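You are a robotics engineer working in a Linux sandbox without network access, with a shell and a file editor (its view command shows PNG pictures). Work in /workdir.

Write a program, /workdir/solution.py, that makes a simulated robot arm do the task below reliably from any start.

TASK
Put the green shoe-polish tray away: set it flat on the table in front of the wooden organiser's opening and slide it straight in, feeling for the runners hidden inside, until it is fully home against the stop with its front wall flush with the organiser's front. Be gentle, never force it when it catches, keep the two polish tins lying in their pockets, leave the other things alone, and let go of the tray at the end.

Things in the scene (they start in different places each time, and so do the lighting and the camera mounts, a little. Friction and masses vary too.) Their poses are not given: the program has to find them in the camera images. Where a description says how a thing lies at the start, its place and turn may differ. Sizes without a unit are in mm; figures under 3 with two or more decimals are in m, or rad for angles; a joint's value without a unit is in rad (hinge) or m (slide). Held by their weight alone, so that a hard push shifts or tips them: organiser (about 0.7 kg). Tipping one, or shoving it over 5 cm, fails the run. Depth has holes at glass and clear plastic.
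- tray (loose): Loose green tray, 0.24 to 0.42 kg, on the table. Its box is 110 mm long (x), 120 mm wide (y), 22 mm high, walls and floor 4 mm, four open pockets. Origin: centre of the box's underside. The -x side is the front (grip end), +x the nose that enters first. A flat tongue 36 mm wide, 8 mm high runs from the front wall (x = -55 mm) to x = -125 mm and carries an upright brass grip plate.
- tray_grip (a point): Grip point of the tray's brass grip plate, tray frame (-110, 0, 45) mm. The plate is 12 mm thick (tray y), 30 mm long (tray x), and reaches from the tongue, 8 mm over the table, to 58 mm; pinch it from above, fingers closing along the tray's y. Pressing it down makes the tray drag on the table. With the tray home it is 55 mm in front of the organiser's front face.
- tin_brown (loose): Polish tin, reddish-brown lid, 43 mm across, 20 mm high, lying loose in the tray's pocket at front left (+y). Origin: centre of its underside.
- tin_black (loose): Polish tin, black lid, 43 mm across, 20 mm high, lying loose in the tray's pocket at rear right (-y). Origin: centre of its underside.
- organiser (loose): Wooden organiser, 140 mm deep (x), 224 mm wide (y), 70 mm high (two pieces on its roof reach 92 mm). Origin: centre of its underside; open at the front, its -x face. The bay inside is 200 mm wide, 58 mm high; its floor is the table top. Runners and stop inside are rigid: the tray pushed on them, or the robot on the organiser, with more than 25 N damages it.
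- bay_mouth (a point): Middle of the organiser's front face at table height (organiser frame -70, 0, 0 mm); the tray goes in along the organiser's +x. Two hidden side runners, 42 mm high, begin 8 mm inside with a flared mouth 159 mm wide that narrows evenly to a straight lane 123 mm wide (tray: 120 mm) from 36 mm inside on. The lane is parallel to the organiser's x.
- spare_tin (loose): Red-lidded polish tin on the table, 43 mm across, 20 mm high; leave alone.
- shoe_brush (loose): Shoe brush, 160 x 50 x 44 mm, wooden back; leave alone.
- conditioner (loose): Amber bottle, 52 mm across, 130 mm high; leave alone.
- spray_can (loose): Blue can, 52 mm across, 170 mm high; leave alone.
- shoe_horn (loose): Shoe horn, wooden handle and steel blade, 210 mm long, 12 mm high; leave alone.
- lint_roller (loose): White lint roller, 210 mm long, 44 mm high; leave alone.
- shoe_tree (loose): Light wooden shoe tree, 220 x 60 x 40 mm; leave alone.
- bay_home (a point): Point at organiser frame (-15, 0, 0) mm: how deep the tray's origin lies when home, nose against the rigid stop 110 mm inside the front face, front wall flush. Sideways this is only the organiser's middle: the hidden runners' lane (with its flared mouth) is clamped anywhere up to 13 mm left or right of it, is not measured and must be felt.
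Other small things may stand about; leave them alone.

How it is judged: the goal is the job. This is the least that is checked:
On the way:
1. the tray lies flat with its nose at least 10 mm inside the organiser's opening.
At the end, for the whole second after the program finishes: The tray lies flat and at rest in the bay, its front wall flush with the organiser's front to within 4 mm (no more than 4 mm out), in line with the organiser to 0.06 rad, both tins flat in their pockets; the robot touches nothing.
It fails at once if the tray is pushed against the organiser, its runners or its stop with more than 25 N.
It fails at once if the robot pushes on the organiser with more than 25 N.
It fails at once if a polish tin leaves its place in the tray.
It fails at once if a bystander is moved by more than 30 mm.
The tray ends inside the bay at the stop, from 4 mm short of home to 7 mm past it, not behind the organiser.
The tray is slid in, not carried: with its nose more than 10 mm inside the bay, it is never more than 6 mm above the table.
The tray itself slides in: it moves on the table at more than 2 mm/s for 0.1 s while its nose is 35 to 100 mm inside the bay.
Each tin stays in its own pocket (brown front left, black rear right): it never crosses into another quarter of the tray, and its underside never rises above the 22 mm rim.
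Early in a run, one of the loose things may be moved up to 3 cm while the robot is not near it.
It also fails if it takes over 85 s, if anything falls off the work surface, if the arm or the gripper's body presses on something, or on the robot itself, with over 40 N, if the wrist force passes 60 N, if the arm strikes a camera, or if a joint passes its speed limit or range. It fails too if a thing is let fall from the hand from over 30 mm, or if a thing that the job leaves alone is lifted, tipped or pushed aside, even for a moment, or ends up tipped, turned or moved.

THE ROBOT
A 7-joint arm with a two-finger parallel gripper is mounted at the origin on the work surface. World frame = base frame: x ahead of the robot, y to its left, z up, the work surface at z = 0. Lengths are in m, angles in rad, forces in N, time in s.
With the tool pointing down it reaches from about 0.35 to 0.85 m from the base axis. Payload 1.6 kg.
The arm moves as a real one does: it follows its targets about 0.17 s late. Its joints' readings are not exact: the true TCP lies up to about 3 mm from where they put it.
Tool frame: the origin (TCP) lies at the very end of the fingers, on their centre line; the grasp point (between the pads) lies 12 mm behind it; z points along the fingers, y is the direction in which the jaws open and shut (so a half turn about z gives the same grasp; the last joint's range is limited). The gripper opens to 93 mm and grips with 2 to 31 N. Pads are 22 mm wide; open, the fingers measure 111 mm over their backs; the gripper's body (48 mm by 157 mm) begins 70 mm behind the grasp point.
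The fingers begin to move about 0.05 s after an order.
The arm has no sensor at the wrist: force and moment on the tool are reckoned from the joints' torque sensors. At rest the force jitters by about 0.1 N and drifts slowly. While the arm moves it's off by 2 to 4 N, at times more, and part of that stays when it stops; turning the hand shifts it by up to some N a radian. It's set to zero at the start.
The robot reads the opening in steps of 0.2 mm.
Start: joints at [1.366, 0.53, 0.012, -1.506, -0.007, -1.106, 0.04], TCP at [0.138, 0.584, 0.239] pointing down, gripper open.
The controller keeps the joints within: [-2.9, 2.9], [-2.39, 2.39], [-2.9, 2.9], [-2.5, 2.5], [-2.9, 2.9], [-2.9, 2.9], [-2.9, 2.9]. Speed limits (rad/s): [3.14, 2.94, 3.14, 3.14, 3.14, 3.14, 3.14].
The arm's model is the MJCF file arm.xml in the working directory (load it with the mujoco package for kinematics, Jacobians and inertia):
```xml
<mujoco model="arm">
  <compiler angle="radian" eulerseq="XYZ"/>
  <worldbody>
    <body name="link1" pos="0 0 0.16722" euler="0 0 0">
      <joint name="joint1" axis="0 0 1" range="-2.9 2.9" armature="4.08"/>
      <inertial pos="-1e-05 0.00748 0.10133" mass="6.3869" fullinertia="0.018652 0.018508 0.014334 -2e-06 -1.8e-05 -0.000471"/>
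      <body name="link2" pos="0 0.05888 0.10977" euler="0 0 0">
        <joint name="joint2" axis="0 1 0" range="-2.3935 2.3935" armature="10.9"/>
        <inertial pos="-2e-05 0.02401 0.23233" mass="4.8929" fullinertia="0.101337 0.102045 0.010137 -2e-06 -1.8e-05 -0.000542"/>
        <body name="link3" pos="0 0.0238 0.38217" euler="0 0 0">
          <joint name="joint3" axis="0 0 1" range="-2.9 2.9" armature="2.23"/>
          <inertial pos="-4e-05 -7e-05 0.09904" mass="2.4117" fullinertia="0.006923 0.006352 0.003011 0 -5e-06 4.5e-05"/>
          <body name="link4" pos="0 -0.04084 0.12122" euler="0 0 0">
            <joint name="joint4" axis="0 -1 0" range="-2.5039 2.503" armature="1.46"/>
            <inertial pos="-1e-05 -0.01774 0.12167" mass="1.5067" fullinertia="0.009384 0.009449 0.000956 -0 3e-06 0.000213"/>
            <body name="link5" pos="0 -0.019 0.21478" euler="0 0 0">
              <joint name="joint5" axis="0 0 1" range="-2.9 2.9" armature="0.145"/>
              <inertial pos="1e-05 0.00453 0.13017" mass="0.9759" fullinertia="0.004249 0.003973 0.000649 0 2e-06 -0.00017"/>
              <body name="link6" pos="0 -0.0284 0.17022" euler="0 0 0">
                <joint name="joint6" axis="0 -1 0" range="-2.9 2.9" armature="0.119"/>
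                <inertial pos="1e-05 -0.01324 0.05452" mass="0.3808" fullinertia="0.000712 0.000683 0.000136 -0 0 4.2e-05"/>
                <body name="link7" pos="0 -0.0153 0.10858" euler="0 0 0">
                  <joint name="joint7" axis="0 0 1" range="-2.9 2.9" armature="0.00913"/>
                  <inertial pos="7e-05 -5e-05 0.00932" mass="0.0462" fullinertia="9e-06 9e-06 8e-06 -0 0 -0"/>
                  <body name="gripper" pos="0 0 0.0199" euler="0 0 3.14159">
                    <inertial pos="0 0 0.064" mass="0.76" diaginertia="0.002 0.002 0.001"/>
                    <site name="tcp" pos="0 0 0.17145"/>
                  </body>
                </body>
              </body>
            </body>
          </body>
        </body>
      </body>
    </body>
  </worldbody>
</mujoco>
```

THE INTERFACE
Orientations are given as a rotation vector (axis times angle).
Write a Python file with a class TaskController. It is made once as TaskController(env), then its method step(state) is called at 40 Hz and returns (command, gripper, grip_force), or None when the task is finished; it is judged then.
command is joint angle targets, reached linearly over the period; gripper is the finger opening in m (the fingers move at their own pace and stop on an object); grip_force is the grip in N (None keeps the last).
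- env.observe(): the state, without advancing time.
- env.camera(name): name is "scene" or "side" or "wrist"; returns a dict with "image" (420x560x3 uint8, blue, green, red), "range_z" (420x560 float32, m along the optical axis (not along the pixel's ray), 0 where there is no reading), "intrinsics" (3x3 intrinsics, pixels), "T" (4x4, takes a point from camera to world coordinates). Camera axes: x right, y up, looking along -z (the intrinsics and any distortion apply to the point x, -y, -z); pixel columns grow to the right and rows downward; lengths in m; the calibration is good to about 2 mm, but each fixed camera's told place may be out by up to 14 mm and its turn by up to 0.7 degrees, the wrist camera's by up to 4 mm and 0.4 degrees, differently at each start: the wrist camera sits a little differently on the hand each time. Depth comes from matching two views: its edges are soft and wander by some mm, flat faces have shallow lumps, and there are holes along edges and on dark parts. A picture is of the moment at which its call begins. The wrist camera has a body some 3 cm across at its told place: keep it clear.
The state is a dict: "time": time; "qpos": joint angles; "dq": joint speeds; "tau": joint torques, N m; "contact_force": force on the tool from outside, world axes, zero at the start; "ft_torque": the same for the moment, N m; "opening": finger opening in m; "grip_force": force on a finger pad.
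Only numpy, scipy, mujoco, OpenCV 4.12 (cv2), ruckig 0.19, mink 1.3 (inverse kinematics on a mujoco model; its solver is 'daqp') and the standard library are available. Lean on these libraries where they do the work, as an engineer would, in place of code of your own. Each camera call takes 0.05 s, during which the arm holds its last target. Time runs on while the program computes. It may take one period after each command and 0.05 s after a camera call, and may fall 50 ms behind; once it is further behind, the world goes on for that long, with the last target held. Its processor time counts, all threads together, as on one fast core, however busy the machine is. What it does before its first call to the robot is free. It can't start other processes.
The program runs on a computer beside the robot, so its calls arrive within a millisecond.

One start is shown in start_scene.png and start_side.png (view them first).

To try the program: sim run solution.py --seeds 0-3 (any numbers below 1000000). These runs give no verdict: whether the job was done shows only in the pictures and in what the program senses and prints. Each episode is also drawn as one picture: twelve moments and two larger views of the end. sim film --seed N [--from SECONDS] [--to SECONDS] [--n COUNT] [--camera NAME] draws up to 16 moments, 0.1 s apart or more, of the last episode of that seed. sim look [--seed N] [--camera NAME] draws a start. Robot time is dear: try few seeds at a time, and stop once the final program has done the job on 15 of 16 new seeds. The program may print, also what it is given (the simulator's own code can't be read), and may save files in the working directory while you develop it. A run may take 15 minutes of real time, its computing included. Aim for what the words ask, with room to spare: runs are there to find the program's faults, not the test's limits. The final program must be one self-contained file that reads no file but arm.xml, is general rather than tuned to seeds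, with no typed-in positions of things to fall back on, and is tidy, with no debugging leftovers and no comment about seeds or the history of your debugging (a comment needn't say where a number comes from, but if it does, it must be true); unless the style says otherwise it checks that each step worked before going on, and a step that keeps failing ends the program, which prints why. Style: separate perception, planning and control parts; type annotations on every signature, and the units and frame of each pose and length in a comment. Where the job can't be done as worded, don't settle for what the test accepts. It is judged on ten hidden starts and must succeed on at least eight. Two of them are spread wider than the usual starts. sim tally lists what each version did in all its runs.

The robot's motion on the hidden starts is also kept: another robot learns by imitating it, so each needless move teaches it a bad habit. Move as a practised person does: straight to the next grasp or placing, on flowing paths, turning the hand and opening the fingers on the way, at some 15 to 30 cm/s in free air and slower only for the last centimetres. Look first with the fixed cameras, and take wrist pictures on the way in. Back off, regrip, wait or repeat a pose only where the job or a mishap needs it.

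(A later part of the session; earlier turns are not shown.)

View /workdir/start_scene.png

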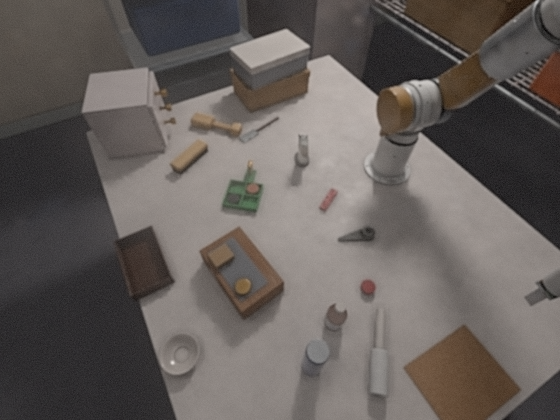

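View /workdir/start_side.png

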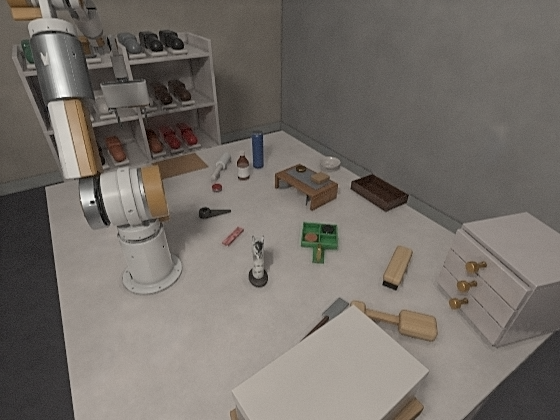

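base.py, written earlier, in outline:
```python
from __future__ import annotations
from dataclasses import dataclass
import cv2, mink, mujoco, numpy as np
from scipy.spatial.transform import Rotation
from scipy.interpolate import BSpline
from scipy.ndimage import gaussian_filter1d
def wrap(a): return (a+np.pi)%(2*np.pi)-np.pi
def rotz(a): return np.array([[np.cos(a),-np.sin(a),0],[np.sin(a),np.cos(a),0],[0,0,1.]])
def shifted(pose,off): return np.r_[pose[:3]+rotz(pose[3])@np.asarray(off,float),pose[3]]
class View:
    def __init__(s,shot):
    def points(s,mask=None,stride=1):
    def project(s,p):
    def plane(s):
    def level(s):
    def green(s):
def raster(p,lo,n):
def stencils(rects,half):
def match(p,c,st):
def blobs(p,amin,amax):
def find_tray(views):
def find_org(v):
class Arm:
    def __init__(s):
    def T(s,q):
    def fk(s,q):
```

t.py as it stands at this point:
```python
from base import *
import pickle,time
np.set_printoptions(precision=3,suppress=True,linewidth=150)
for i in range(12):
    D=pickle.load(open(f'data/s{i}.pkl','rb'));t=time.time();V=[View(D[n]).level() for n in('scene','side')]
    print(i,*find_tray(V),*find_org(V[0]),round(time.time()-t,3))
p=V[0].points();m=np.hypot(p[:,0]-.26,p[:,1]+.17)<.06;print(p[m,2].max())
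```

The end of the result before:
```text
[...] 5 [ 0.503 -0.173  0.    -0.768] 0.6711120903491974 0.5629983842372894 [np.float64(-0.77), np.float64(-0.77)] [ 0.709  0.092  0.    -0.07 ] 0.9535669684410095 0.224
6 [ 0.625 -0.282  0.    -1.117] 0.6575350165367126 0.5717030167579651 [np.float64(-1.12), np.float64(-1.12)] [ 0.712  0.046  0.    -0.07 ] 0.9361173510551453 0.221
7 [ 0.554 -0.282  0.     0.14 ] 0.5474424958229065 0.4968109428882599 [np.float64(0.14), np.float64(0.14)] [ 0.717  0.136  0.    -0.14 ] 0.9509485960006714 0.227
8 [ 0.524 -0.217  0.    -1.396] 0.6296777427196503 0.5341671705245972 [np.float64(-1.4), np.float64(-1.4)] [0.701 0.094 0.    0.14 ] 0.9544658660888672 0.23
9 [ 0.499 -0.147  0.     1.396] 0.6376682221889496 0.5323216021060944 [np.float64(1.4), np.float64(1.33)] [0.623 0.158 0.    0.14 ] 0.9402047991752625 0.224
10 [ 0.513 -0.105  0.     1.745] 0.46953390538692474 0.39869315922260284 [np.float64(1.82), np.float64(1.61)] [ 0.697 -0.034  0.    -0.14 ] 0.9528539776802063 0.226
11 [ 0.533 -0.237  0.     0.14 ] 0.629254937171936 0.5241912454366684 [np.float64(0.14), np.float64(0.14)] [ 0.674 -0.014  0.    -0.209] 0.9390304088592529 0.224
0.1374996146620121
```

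```bash
cd /workdir; cat base.py > exp.py; cat >> exp.py <<'E'
import pickle,time
class TaskController:
    def __init__(s,env):
        s.env=env;s.arm=Arm();s.g=s.run();s.log=[];s.pics=[];s.op=.05;s.f=31
    def step(s,st):
        s.st=st
        try: next(s.g)
        except StopIteration:
            f=f'data/e_{s.tag}.pkl';pickle.dump((s.log,s.pics,s.tray,s.org),open(f,'wb'));print(f);return None
        q=s.arm.ik(s.pose);s.log.append(dict(st,cmd=q,pose=s.pose.copy(),tcp=s.arm.fk(st['qpos'])));return q,s.op,s.f
    def pic(s,name,cam='wrist'):
        st=s.env.observe();c=s.env.camera(cam);s.pics.append((name,c,st));return View(c)
    def go(s,goal,T,bow=0,pics=()):
        a=s.pose.copy();n=int(T/DT)
        for i in range(1,n+1):
            u=i/n;u=u*u*(3-2*u);s.pose=a+(goal-a)*u;s.pose[0]+=bow*4*u*(1-u)
            if i in pics:s.pic('mv')
            yield
    def wait(s,T):
        for _ in range(int(T/DT)):yield
    def run(s):
        s.arm.c.update(s.st['qpos']);s.pose=s.arm.fk(s.st['qpos'])
        V=[View(s.env.camera(n)).level() for n in('scene','side')]
        s.tray=tray=find_tray(V)[0];s.org=org=find_org(V[0])[0];s.tag=int(tray[3]*10)
        yield from s.go(shifted(tray,[-.11,0,.12]),4.5,.1,(80,100,140,160))
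        yield from s.wait(.4)
        v=s.pic('hover');tray=find_tray([v])[0];print(s.tray,tray);s.tray=tray
        yield from s.go(shifted(tray,[-.11,0,.033]),1.,0,(20,))
        yield from s.wait(.3);s.pic('down');s.op=0
        yield from s.wait(.9);s.pic('grip')
        yield from s.go(s.pose+[0,0,.11,0],1.2)
        yield from s.wait(.4);s.pic('up');s.pic('up','side')
        yield from s.go(shifted(org,[-.07-.025-.165,0,.143]),2.5)
        yield from s.wait(.3);s.pic('front')
        yield from s.go(s.pose-[0,0,.11,0],2,0,(45,))
        yield from s.wait(.4);s.pic('set')
        yield from s.go(shifted(s.pose,[0,0,-.002]),.5);yield from s.wait(.4)
        yield from s.go(shifted(s.pose,[0,0,.002]),.5);yield from s.wait(.4)
        yield from s.go(shifted(s.pose,[.03,0,0]),1.5);yield from s.wait(.4);s.pic('in')
E
sim run exp.py --seeds 1-2; ls pics
```

```text
seed 1: ran (19.71 s, 0.08 s of it while the program computed)
  peaks (forces smoothed over 0.04 s; joint_speed as a share of its limit): {'wrist_N': 29.79, 'joint_speed': 0.26}
  printed:
    [ 0.52572014 -0.29462309  0.          0.62831853] [ 0.51360033 -0.29094798  0.          0.62831853]
    data/e_6.pkl
seed 2: ran (19.71 s, 0.08 s of it while the program computed)
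  peaks (forces smoothed over 0.04 s; joint_speed as a share of its limit): {'wrist_N': 32.96, 'joint_speed': 0.19}
  printed:
    [ 0.57981507 -0.18403921  0.         -0.06981317] [ 0.57308982 -0.19201882  0.         -0.13962634]
    data/e_0.pkl
seed 1 drawn, picture: /workdir/pics/film_14_1.png
seed 2 drawn, picture: /workdir/pics/film_14_2.png
2 run
film_14_1.png
film_14_2.png
scene.png
side.png
top.png
wrist.png
```

```bash
cd /workdir; python -c "import matplotlib; print(matplotlib.__version__)"; cat > p.py <<'E'
import pickle,sys,numpy as np,cv2
import matplotlib;matplotlib.use('Agg');import matplotlib.pyplot as plt
log,pics,*_=pickle.load(open(sys.argv[1],'rb'))
ims=[cv2.putText(c['image'].copy(),f"{n} {st['time']:.1f}",(5,20),0,.7,(0,0,255),2) for n,c,st in pics]
while len(ims)%4:ims.append(ims[0]*0)
cv2.imwrite('pics/w.png',np.vstack([np.hstack(ims[i:i+4]) for i in range(0,len(ims),4)]))
g=lambda k:np.array([l[k] for l in log]);t=g('time')
f,a=plt.subplots(6,figsize=(16,14),sharex=True)
a[0].plot(t,g('tcp')[:,:3]);a[1].plot(t,(g('tcp')-g('pose'))[:,:3]*1e3);a[1].set_ylim(-3,3);a[2].plot(t,g('contact_force'));a[3].plot(t,g('ft_torque'));a[4].plot(t,g('opening')*1e3,t,g('grip_force'));a[5].plot(t,g('dq'))
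for x in a:x.grid()
plt.tight_layout();plt.savefig('pics/p.png')
E
python p.py data/e_6.pkl
```

View /workdir/pics/w.png

View /workdir/pics/p.png

```text
Traceback (most recent call last):
  File "<string>", line 1, in <module>
    import matplotlib; print(matplotlib.__version__)
    ^^^^^^^^^^^^^^^^^
ModuleNotFoundError: No module named 'matplotlib'
Traceback (most recent call last):
  File "/workdir/p.py", line 2, in <module>
    import matplotlib;matplotlib.use('Agg');import matplotlib.pyplot as plt
    ^^^^^^^^^^^^^^^^^
ModuleNotFoundError: No module named 'matplotlib'
```

```text
The path /workdir/pics/w.png does not exist. Please provide a valid path.
```

```text
The path /workdir/pics/p.png does not exist. Please provide a valid path.
```

```bash
cd /workdir; cat > p.py <<'E'
import pickle,sys,numpy as np,cv2
def plot(t,Y,name,lim=None,W=1500,H=200):
    Y=Y.reshape(len(t),-1);im=np.full((H,W,3),255,np.uint8);lo,hi=lim or (Y.min(),Y.max()+1e-9)
    X=lambda x:50+(x-t[0])/(t[-1]-t[0])*(W-60);F=lambda y:H-15-(np.clip(y,lo,hi)-lo)/(hi-lo)*(H-25)
    st=10**np.floor(np.log10((hi-lo)/2));st*=[1,2,5][int((hi-lo)/st>7)+int((hi-lo)/st>14)]
    for y in np.arange(np.ceil(lo/st),hi/st)*st:cv2.line(im,(50,int(F(y))),(W,int(F(y))),(220,)*3);cv2.putText(im,f'{y:.3g}',(0,int(F(y))+4),0,.4,0)
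    for x in np.arange(np.ceil(t[0]),t[-1]):cv2.line(im,(int(X(x)),0),(int(X(x)),H),(220,)*3);cv2.putText(im,f'{x:.0f}',(int(X(x)),H-2),0,.4,0)
    C=[(0,0,220),(0,160,0),(220,0,0),(0,0,0),(200,0,200),(0,160,200),(160,160,0)]
    for y,c in zip(Y.T,C):cv2.polylines(im,[np.c_[X(t),F(y)].astype(np.int32)],0,c,1,16)
    return cv2.putText(im,name,(60,15),0,.5,0)
def sheet(ims,f,n=4):
    ims=list(ims)
    while len(ims)%n:ims.append(ims[0]*0)
    cv2.imwrite(f,np.vstack([np.hstack(ims[i:i+n]) for i in range(0,len(ims),n)]))
if __name__=='__main__':
    log,pics,*_=pickle.load(open(sys.argv[1],'rb'))
    sheet([cv2.putText(c['image'].copy(),f"{n} {st['time']:.1f}",(5,20),0,.7,(0,0,255),2) for n,c,st in pics],'pics/w.png')
    g=lambda k:np.array([l[k] for l in log]);t=g('time')
    sheet([plot(t,g('tcp')[:,:3],'tcp'),plot(t,(g('tcp')-g('pose'))[:,:3]*1e3,'err',(-3,3)),plot(t,g('contact_force'),'F',(-10,15)),plot(t,g('ft_torque'),'M'),plot(t,np.c_[g('opening')*1e3,g('grip_force')],'grip'),plot(t,g('dq'),'dq')],'pics/p.png',1)
E
python p.py data/e_6.pkl
```

View /workdir/pics/w.png

View /workdir/pics/p.png

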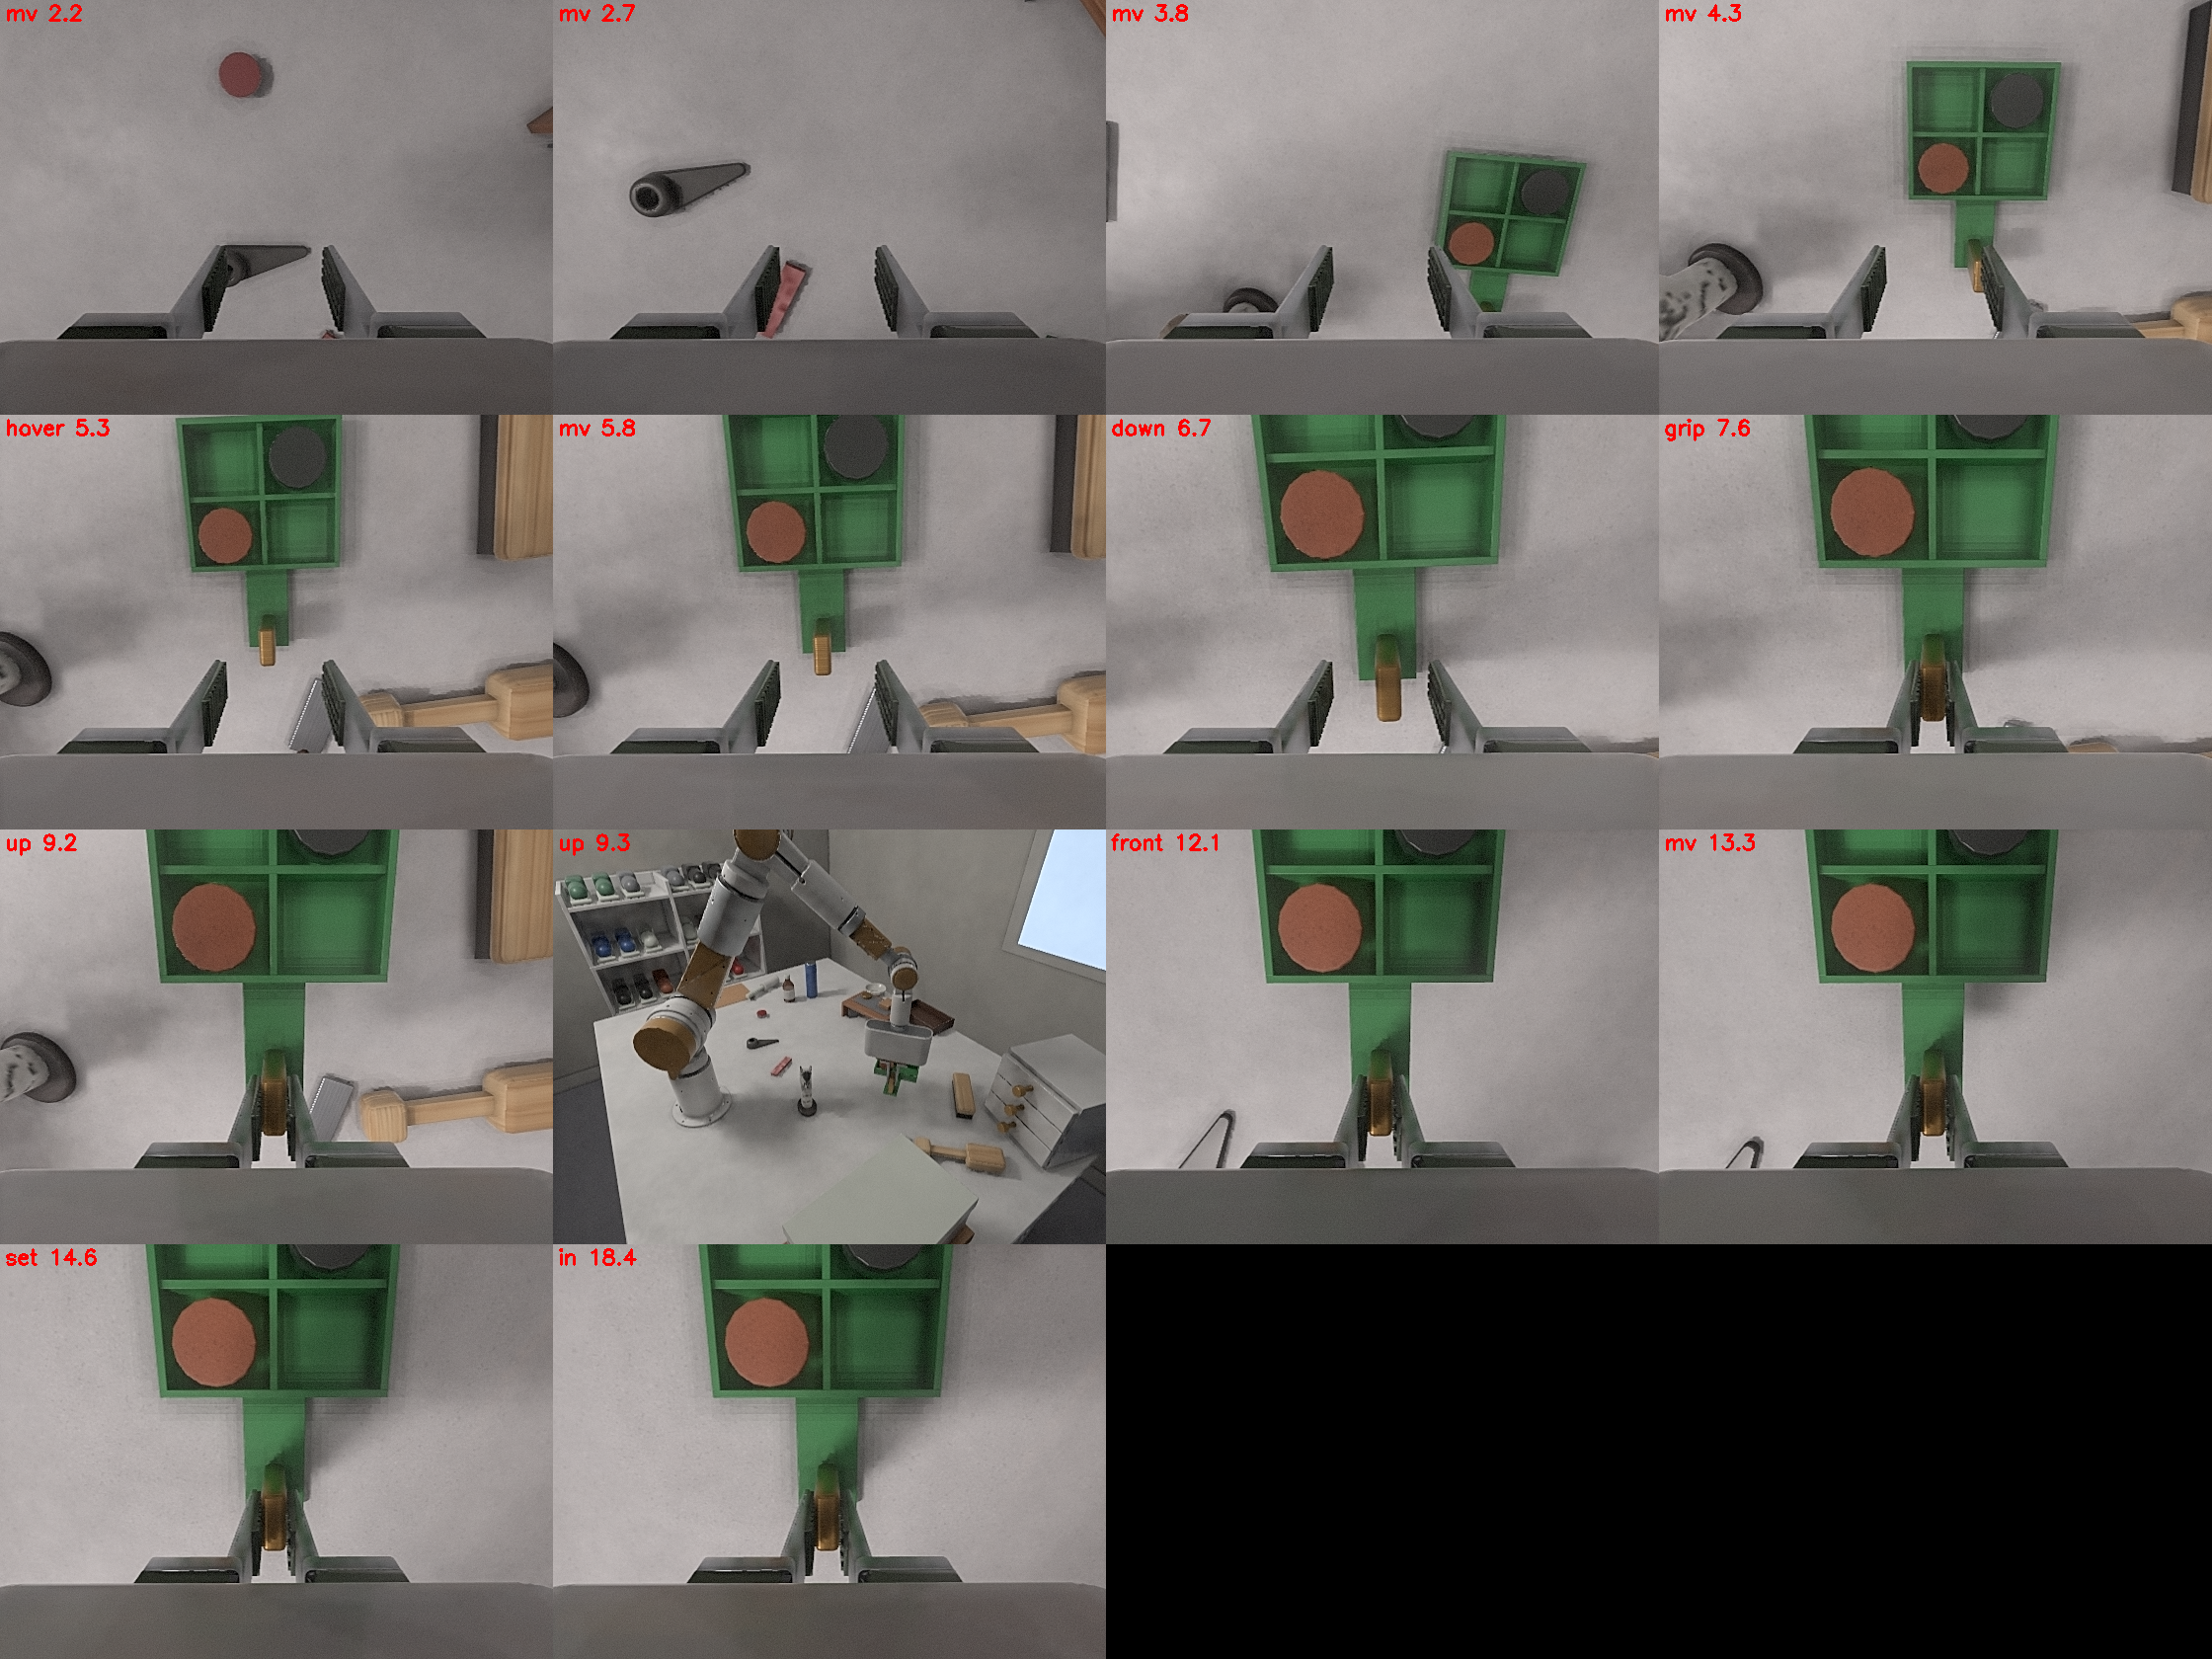

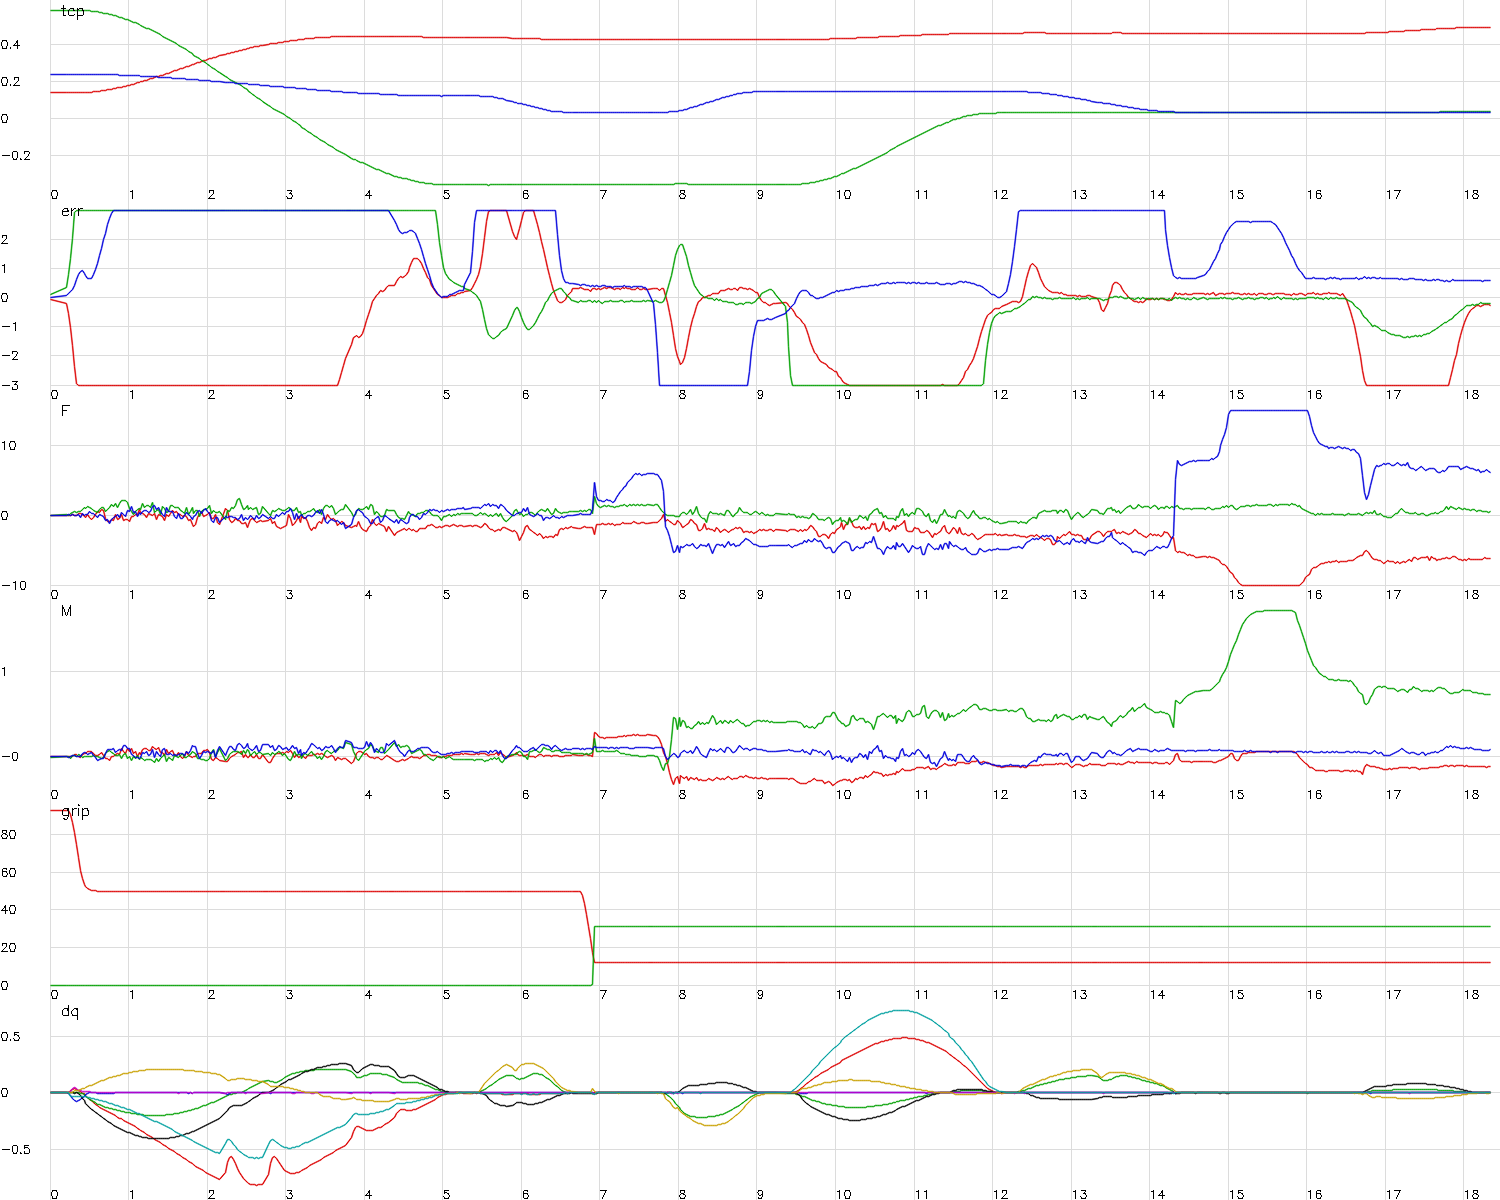

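```bash
cd /workdir; cat >> base.py <<'E'
from scipy.optimize import least_squares
import itertools
TRAY=[((-.055,.055),(-.06,.06),(0,.022)),((-.125,-.055),(-.018,.018),(0,.008))]
TRAY_HID=[((-.13,-.09),(-.02,.02),(0,.058))]
ORG=[((-.07,.07),(-.112,.112),(.058,.07)),((-.07,.07),(.1,.112),(0,.058)),((-.07,.07),(-.112,-.1),(0,.058)),((.06,.07),(-.112,.112),(0,.058))]
GREEN=np.array([-.5,1,-.5],np.float32);WOOD=np.array([-1,0,1],np.float32)
def toworld(pose,p): return p@rotz(pose[3]).T+pose[:3]
def outline(v,pose,boxes,hid):
    pts=[];nrm=[];hulls=[]
    for k,b in enumerate(boxes+hid):
        c=np.array(list(itertools.product(*b)));px=v.project(toworld(pose,c));o=cv2.convexHull(px.astype(np.float32),returnPoints=False)[:,0]
        e=px[np.roll(o,-1)]-px[o];L=np.linalg.norm(e,axis=1);n=np.c_[e[:,1],-e[:,0]]/L[:,None];hulls.append((n,(n*px[o]).sum(1)))
        if k<len(boxes):
            for i,j,l,nn in zip(o,np.roll(o,-1),L,n):
                u=np.arange(3,l-3,3)[:,None]/l;pts.append(c[i]+u*(c[j]-c[i]));nrm.append(np.tile(nn,(len(u),1)))
    pts=np.vstack(pts);nrm=np.vstack(nrm);pr=v.project(toworld(pose,pts))+3*nrm
    ok=np.all([(pr@n.T-d).max(1)>2 for n,d in hulls],0)
    return pts[ok],nrm[ok]
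def fit(v,pose,boxes,hid,col,reaches=(20,8,4),freez=False,dbg=None,bottom=335):
    f=cv2.transform(v.image.astype(np.float32),col[None]);f=cv2.GaussianBlur(f,(0,0),1.)
    pose=pose.copy()
    for R in reaches:
        pts,n=outline(v,pose,boxes,hid);px=v.project(toworld(pose,pts))
        ok=(px[:,0]>4)&(px[:,0]<555)&(px[:,1]>4)&(px[:,1]<bottom);pts,n,px=pts[ok],n[ok],px[ok]
        s=np.arange(-R-2,R+3.);at=(px[:,None]+s[None,:,None]*n[:,None]).astype(np.float32)
        pr=cv2.remap(f,at,None,cv2.INTER_LINEAR,borderMode=cv2.BORDER_REPLICATE);d=pr[:,:-2]-pr[:,2:]
        k=d[:,1:-1].argmax(1)+1;i=np.arange(len(k));a,b,c=d[i,k-1],d[i,k],d[i,k+1]
        off=s[k+1]+np.clip(.5*(a-c)/np.minimum(a-2*b+c,-1e-6),-.5,.5);g=b>3
        tot=len(g);pts,n,tg=pts[g],n[g],(px+off[:,None]*n)[g]
        res=lambda x:np.r_[((v.project(toworld(pose+x,pts))-tg)*n).sum(1)]
        M=np.eye(4)[:,[0,1,2,3] if freez else [0,1,3]]
        r=least_squares(lambda x:res(M@x),np.zeros(M.shape[1]),loss='soft_l1',f_scale=R/8,x_scale=.01,max_nfev=12);pose=pose+M@r.x
    if dbg is not None:
        im=cv2.resize(v.image,None,fx=2,fy=2)
        for p,q in zip(v.project(toworld(pose,pts)),tg):
            cv2.circle(im,tuple(np.round(q*2+.5).astype(int)),1,(255,0,0),-1);cv2.circle(im,tuple(np.round(p*2+.5).astype(int)),1,(0,0,255),-1)
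        dbg.append(im)
    return pose,round((abs(r.fun)<1).sum()/tot,2),tot,np.median(r.fun).round(2)
E
cat > t.py <<'E'
from base import *
import pickle,time
from p import sheet
np.set_printoptions(precision=4,suppress=True,linewidth=170)
A=Arm();dbg=[]
for f in('6','0'):
    log,pics,tray,org=pickle.load(open(f'data/e_{f}.pkl','rb'))
    for k,(n,c,st) in enumerate(pics):
        if k in(0,1,9):continue
        v=View(c);h=A.fk(st['qpos']);g=tray if k<7 else shifted(h,[.11,0,-.033])
        t=time.time();r=fit(v,g,TRAY,TRAY_HID,GREEN);t=time.time()-t;r2=fit(v,g,TRAY,TRAY_HID,GREEN,freez=True)
        rel=lambda p:p if k<7 else np.r_[rotz(-h[3])@(p[:3]-h[:3]),p[3]-h[3]]
        print(n,v.plane(),rel(r[0]),*r[1:],rel(r2[0]),*r2[1:],round(t,3))
for i in range(12):
    D=pickle.load(open(f'data/s{i}.pkl','rb'));v=View(D['scene']).level();o=find_org(v)[0]
    r=fit(v,o,ORG,[],WOOD,(5,3,3),dbg=dbg,bottom=415);r2=fit(View(D['scene2']).level(),o,ORG,[],WOOD,(5,3,3),bottom=415);print(o,*r,r2[0]-r[0])
sheet([cv2.resize(d[350:700,300:650],None,fx=1.4,fy=1.4) for d in dbg[:8]],'pics/w.png')
E
python t.py
```

View /workdir/pics/w.png

```text
mv [-0.0036  0.002  -0.0006] [ 0.5107 -0.2892  0.      0.6656] 0.78 159 0.5 [ 0.5113 -0.2906 -0.0029  0.6642] 0.93 159 -0.01 0.045
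mv [-0.0025  0.0024 -0.0006] [ 0.5121 -0.2886  0.      0.6638] 1.0 191 0.22 [ 0.5123 -0.2887 -0.0008  0.6636] 1.0 190 0.0 0.021
hover [-0.002   0.0027 -0.0006] [ 0.5129 -0.2885  0.      0.6639] 1.0 155 0.19 [ 0.5128 -0.2885 -0.0008  0.6639] 1.0 155 -0.0 0.017
mv [-0.0013  0.0032 -0.0005] [ 0.5129 -0.2886  0.      0.6637] 1.0 162 0.25 [ 0.5128 -0.2886 -0.0009  0.6637] 1.0 161 0.0 0.017
down [-0.0004  0.0037 -0.0002] [ 0.5128 -0.2889  0.      0.6631] 1.0 193 0.43 [ 0.5127 -0.2889 -0.0009  0.6635] 1.0 192 0.01 0.018
grip [-0.001   0.0032 -0.0003] [ 0.1106  0.0029 -0.033   0.0032] 0.76 194 0.71 [ 0.1105  0.003  -0.0343  0.0037] 1.0 193 0.0 0.018
up [-0.0023  0.0027 -0.0007] [ 0.1105  0.0029 -0.033   0.0024] 0.45 195 1.23 [ 0.1104  0.003  -0.0351  0.003 ] 1.0 191 0.02 0.018
front [-0.0048  0.0027 -0.0008] [ 0.1105  0.0029 -0.033   0.0023] 0.45 195 1.26 [ 0.1103  0.003  -0.0351  0.0025] 1.0 191 0.02 0.017
mv [-0.005   0.002  -0.0006] [ 0.1105  0.0028 -0.033   0.0021] 0.45 195 1.22 [ 0.1103  0.0029 -0.0351  0.0026] 1.0 191 0.0 0.017
set [-0.0021  0.0015 -0.0002] [ 0.1105  0.0028 -0.033   0.0015] 0.73 194 0.81 [ 0.1104  0.0029 -0.0345  0.0025] 1.0 192 0.0 0.02
in [-0.0021  0.0019 -0.0002] [ 0.1105  0.0028 -0.033   0.0016] 0.71 194 0.84 [ 0.1104  0.0029 -0.0345  0.0025] 1.0 191 -0.0 0.02
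mv [-0.0016 -0.0013 -0.0021] [ 0.5731 -0.192   0.     -0.106 ] 0.79 174 0.57 [ 0.5739 -0.1934 -0.003  -0.1055] 1.0 172 0.05 0.022
mv [-0.0017 -0.0011 -0.0021] [ 0.5742 -0.191   0.     -0.1048] 0.99 182 0.65 [ 0.5746 -0.1915 -0.0022 -0.1036] 0.99 183 0.02 0.02
hover [-0.0018 -0.0009 -0.0021] [ 0.5754 -0.1904  0.     -0.1029] 0.99 155 0.64 [ 0.5752 -0.1905 -0.0022 -0.1037] 1.0 155 0.01 0.02
mv [-0.0018 -0.0012 -0.002 ] [ 0.5752 -0.1905  0.     -0.1035] 0.64 162 0.87 [ 0.5751 -0.1905 -0.0027 -0.1038] 1.0 162 0.01 0.019
down [ 0.0001 -0.0023 -0.0015] [ 0.5752 -0.1907  0.     -0.1054] 0.45 193 1.13 [ 0.575  -0.1906 -0.002  -0.1043] 1.0 190 0.0 0.022
grip [-0.0002 -0.0023 -0.0016] [ 0.1117 -0.0001 -0.033   0.0071] 0.45 190 1.53 [ 0.1116 -0.0001 -0.0354  0.0077] 1.0 190 -0.0 0.02
up [-0.0022 -0.0005 -0.0022] [ 0.1105 -0.0014 -0.033  -0.0029] 0.34 194 4.14 [ 0.1099 -0.0013 -0.0407 -0.0025] 0.84 187 -0.03 0.02
front [-0.004  -0.0018 -0.0022] [ 0.1104 -0.0015 -0.033  -0.0037] 0.35 193 4.04 [ 0.1099 -0.0014 -0.0406 -0.0032] 0.87 187 -0.05 0.021
mv [-0.0037 -0.0025 -0.002 ] [ 0.1104 -0.0016 -0.033  -0.0058] 0.38 193 4.05 [ 0.1098 -0.0015 -0.0405 -0.0048] 0.85 187 -0.09 0.019
set [-0.0008 -0.004  -0.0014] [ 0.1116 -0.0013 -0.033  -0.0021] 0.45 191 1.63 [ 0.1115 -0.0013 -0.0354 -0.0021] 1.0 190 -0.0 0.02
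in [-0.0009 -0.0037 -0.0015] [ 0.1117 -0.0013 -0.033  -0.0024] 0.45 191 1.63 [ 0.1115 -0.0013 -0.0354 -0.0023] 1.0 190 0.01 0.017
[ 0.7058  0.082   0.     -0.2094] [ 0.7046  0.0812  0.     -0.2037] 0.88 100 0.22 [ 0.     -0.0002  0.      0.0006]
[0.7137 0.083  0.     0.2094] [0.713  0.0838 0.     0.1714] 0.9 106 0.51 [-0.0001 -0.      0.      0.0009]
[ 0.6956  0.0876  0.     -0.1396] [ 0.6954  0.088   0.     -0.1682] 0.98 100 0.34 [-0.0004 -0.0003  0.     -0.0001]
[0.6773 0.1172 0.     0.0698] [0.6779 0.1176 0.     0.0316] 0.94 103 0.4 [-0.0001 -0.0003  0.      0.0016]
[ 0.7047  0.0059  0.     -0.1396] [ 0.7043  0.0072  0.     -0.1677] 0.83 96 0.27 [ 0.0001 -0.0003  0.     -0.0003]
[ 0.7092  0.0919  0.     -0.0698] [ 0.7092  0.0924  0.     -0.0869] 0.72 103 0.54 [ 0.0001  0.0002  0.     -0.0005]
[ 0.7119  0.0462  0.     -0.0698] [ 0.7125  0.0464  0.     -0.0474] 0.87 97 0.33 [ 0.     -0.0003  0.     -0.0003]
[ 0.7168  0.1361  0.     -0.1396] [ 0.7138  0.1182  0.     -0.1222] 0.79 110 0.13 [ 0.0001  0.0004  0.     -0.0018]
[0.701  0.0938 0.     0.1396] [0.7001 0.0935 0.     0.1044] 0.7 83 0.69 [-0.0005 -0.0001  0.      0.0025]
[0.6228 0.1575 0.     0.1396] [0.6215 0.1586 0.     0.1114] 0.61 82 0.79 [-0.0003  0.      0.      0.0005]
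[ 0.697  -0.034   0.     -0.1396] [ 0.6967 -0.0343  0.     -0.1508] 0.86 91 0.16 [-0.0002  0.0002  0.      0.0009]
[ 0.674  -0.014   0.     -0.2094] [ 0.6747 -0.0148  0.     -0.1851] 0.8 92 0.25 [ 0.0002 -0.0003  0.     -0.0004]
```

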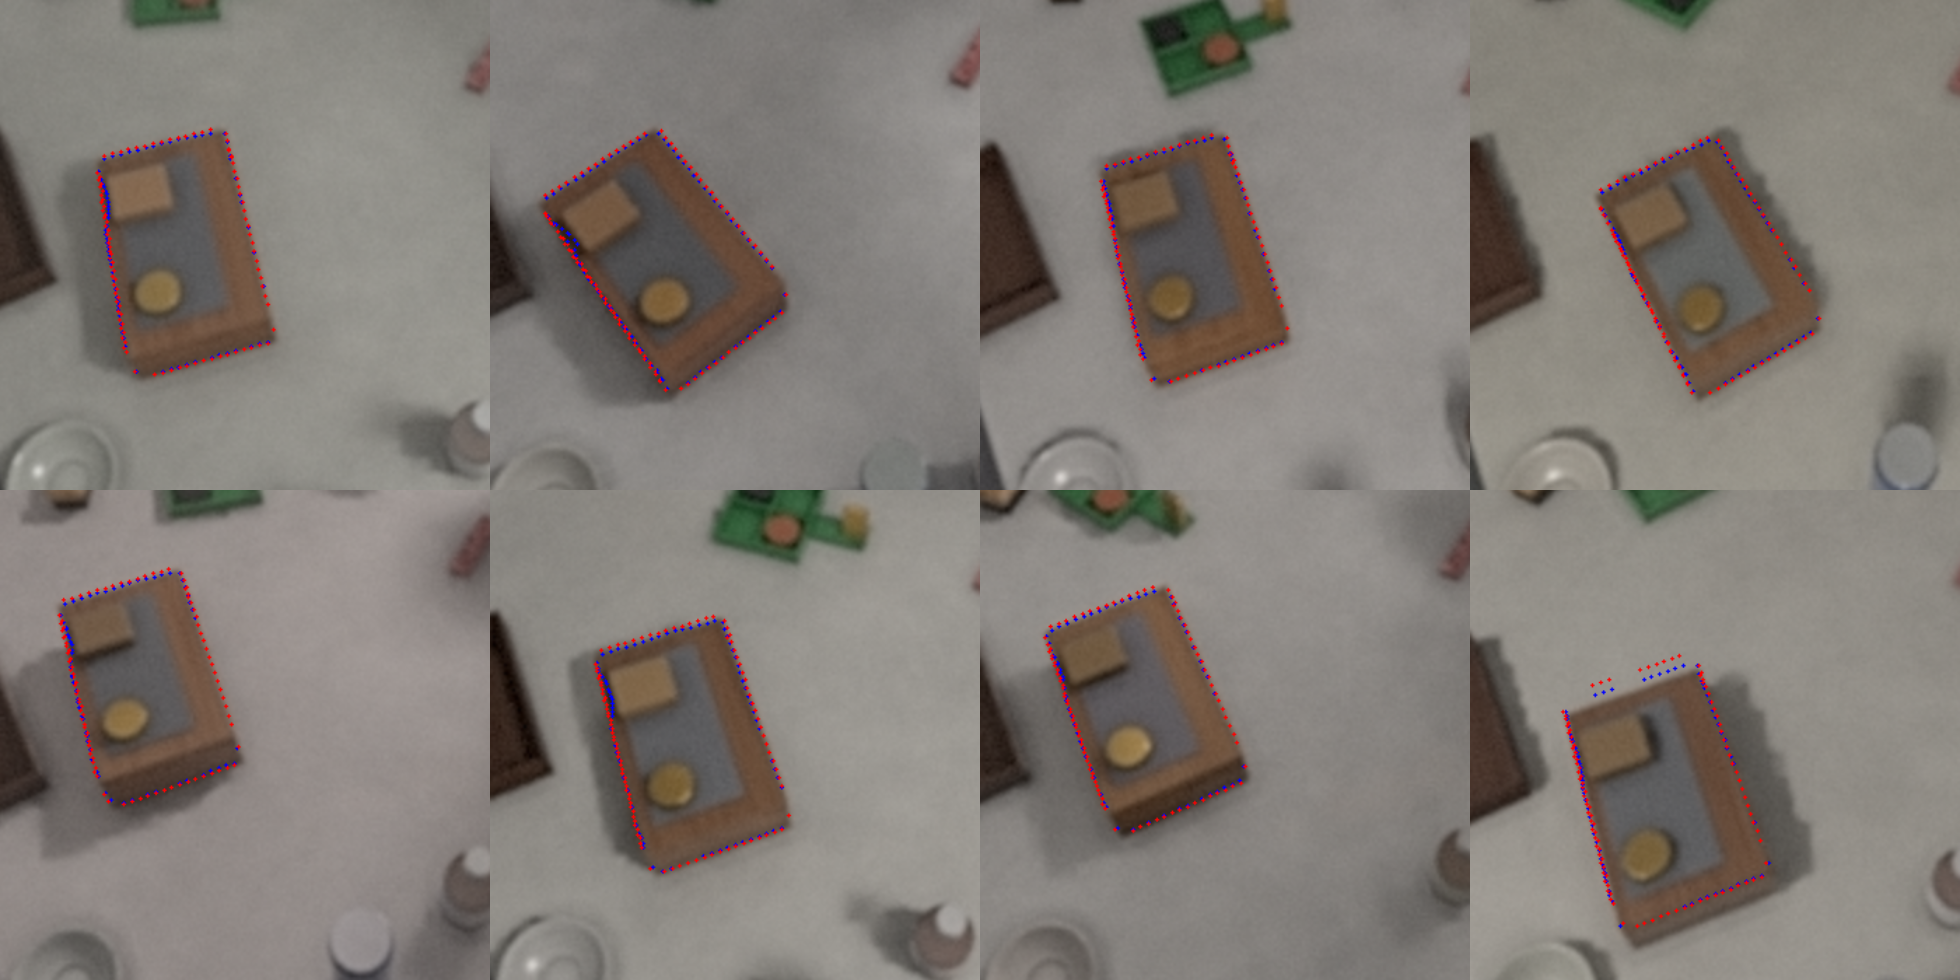

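```bash
cd /workdir; python p.py data/e_0.pkl
```

View /workdir/pics/p.png

View /workdir/pics/film_14_2.png

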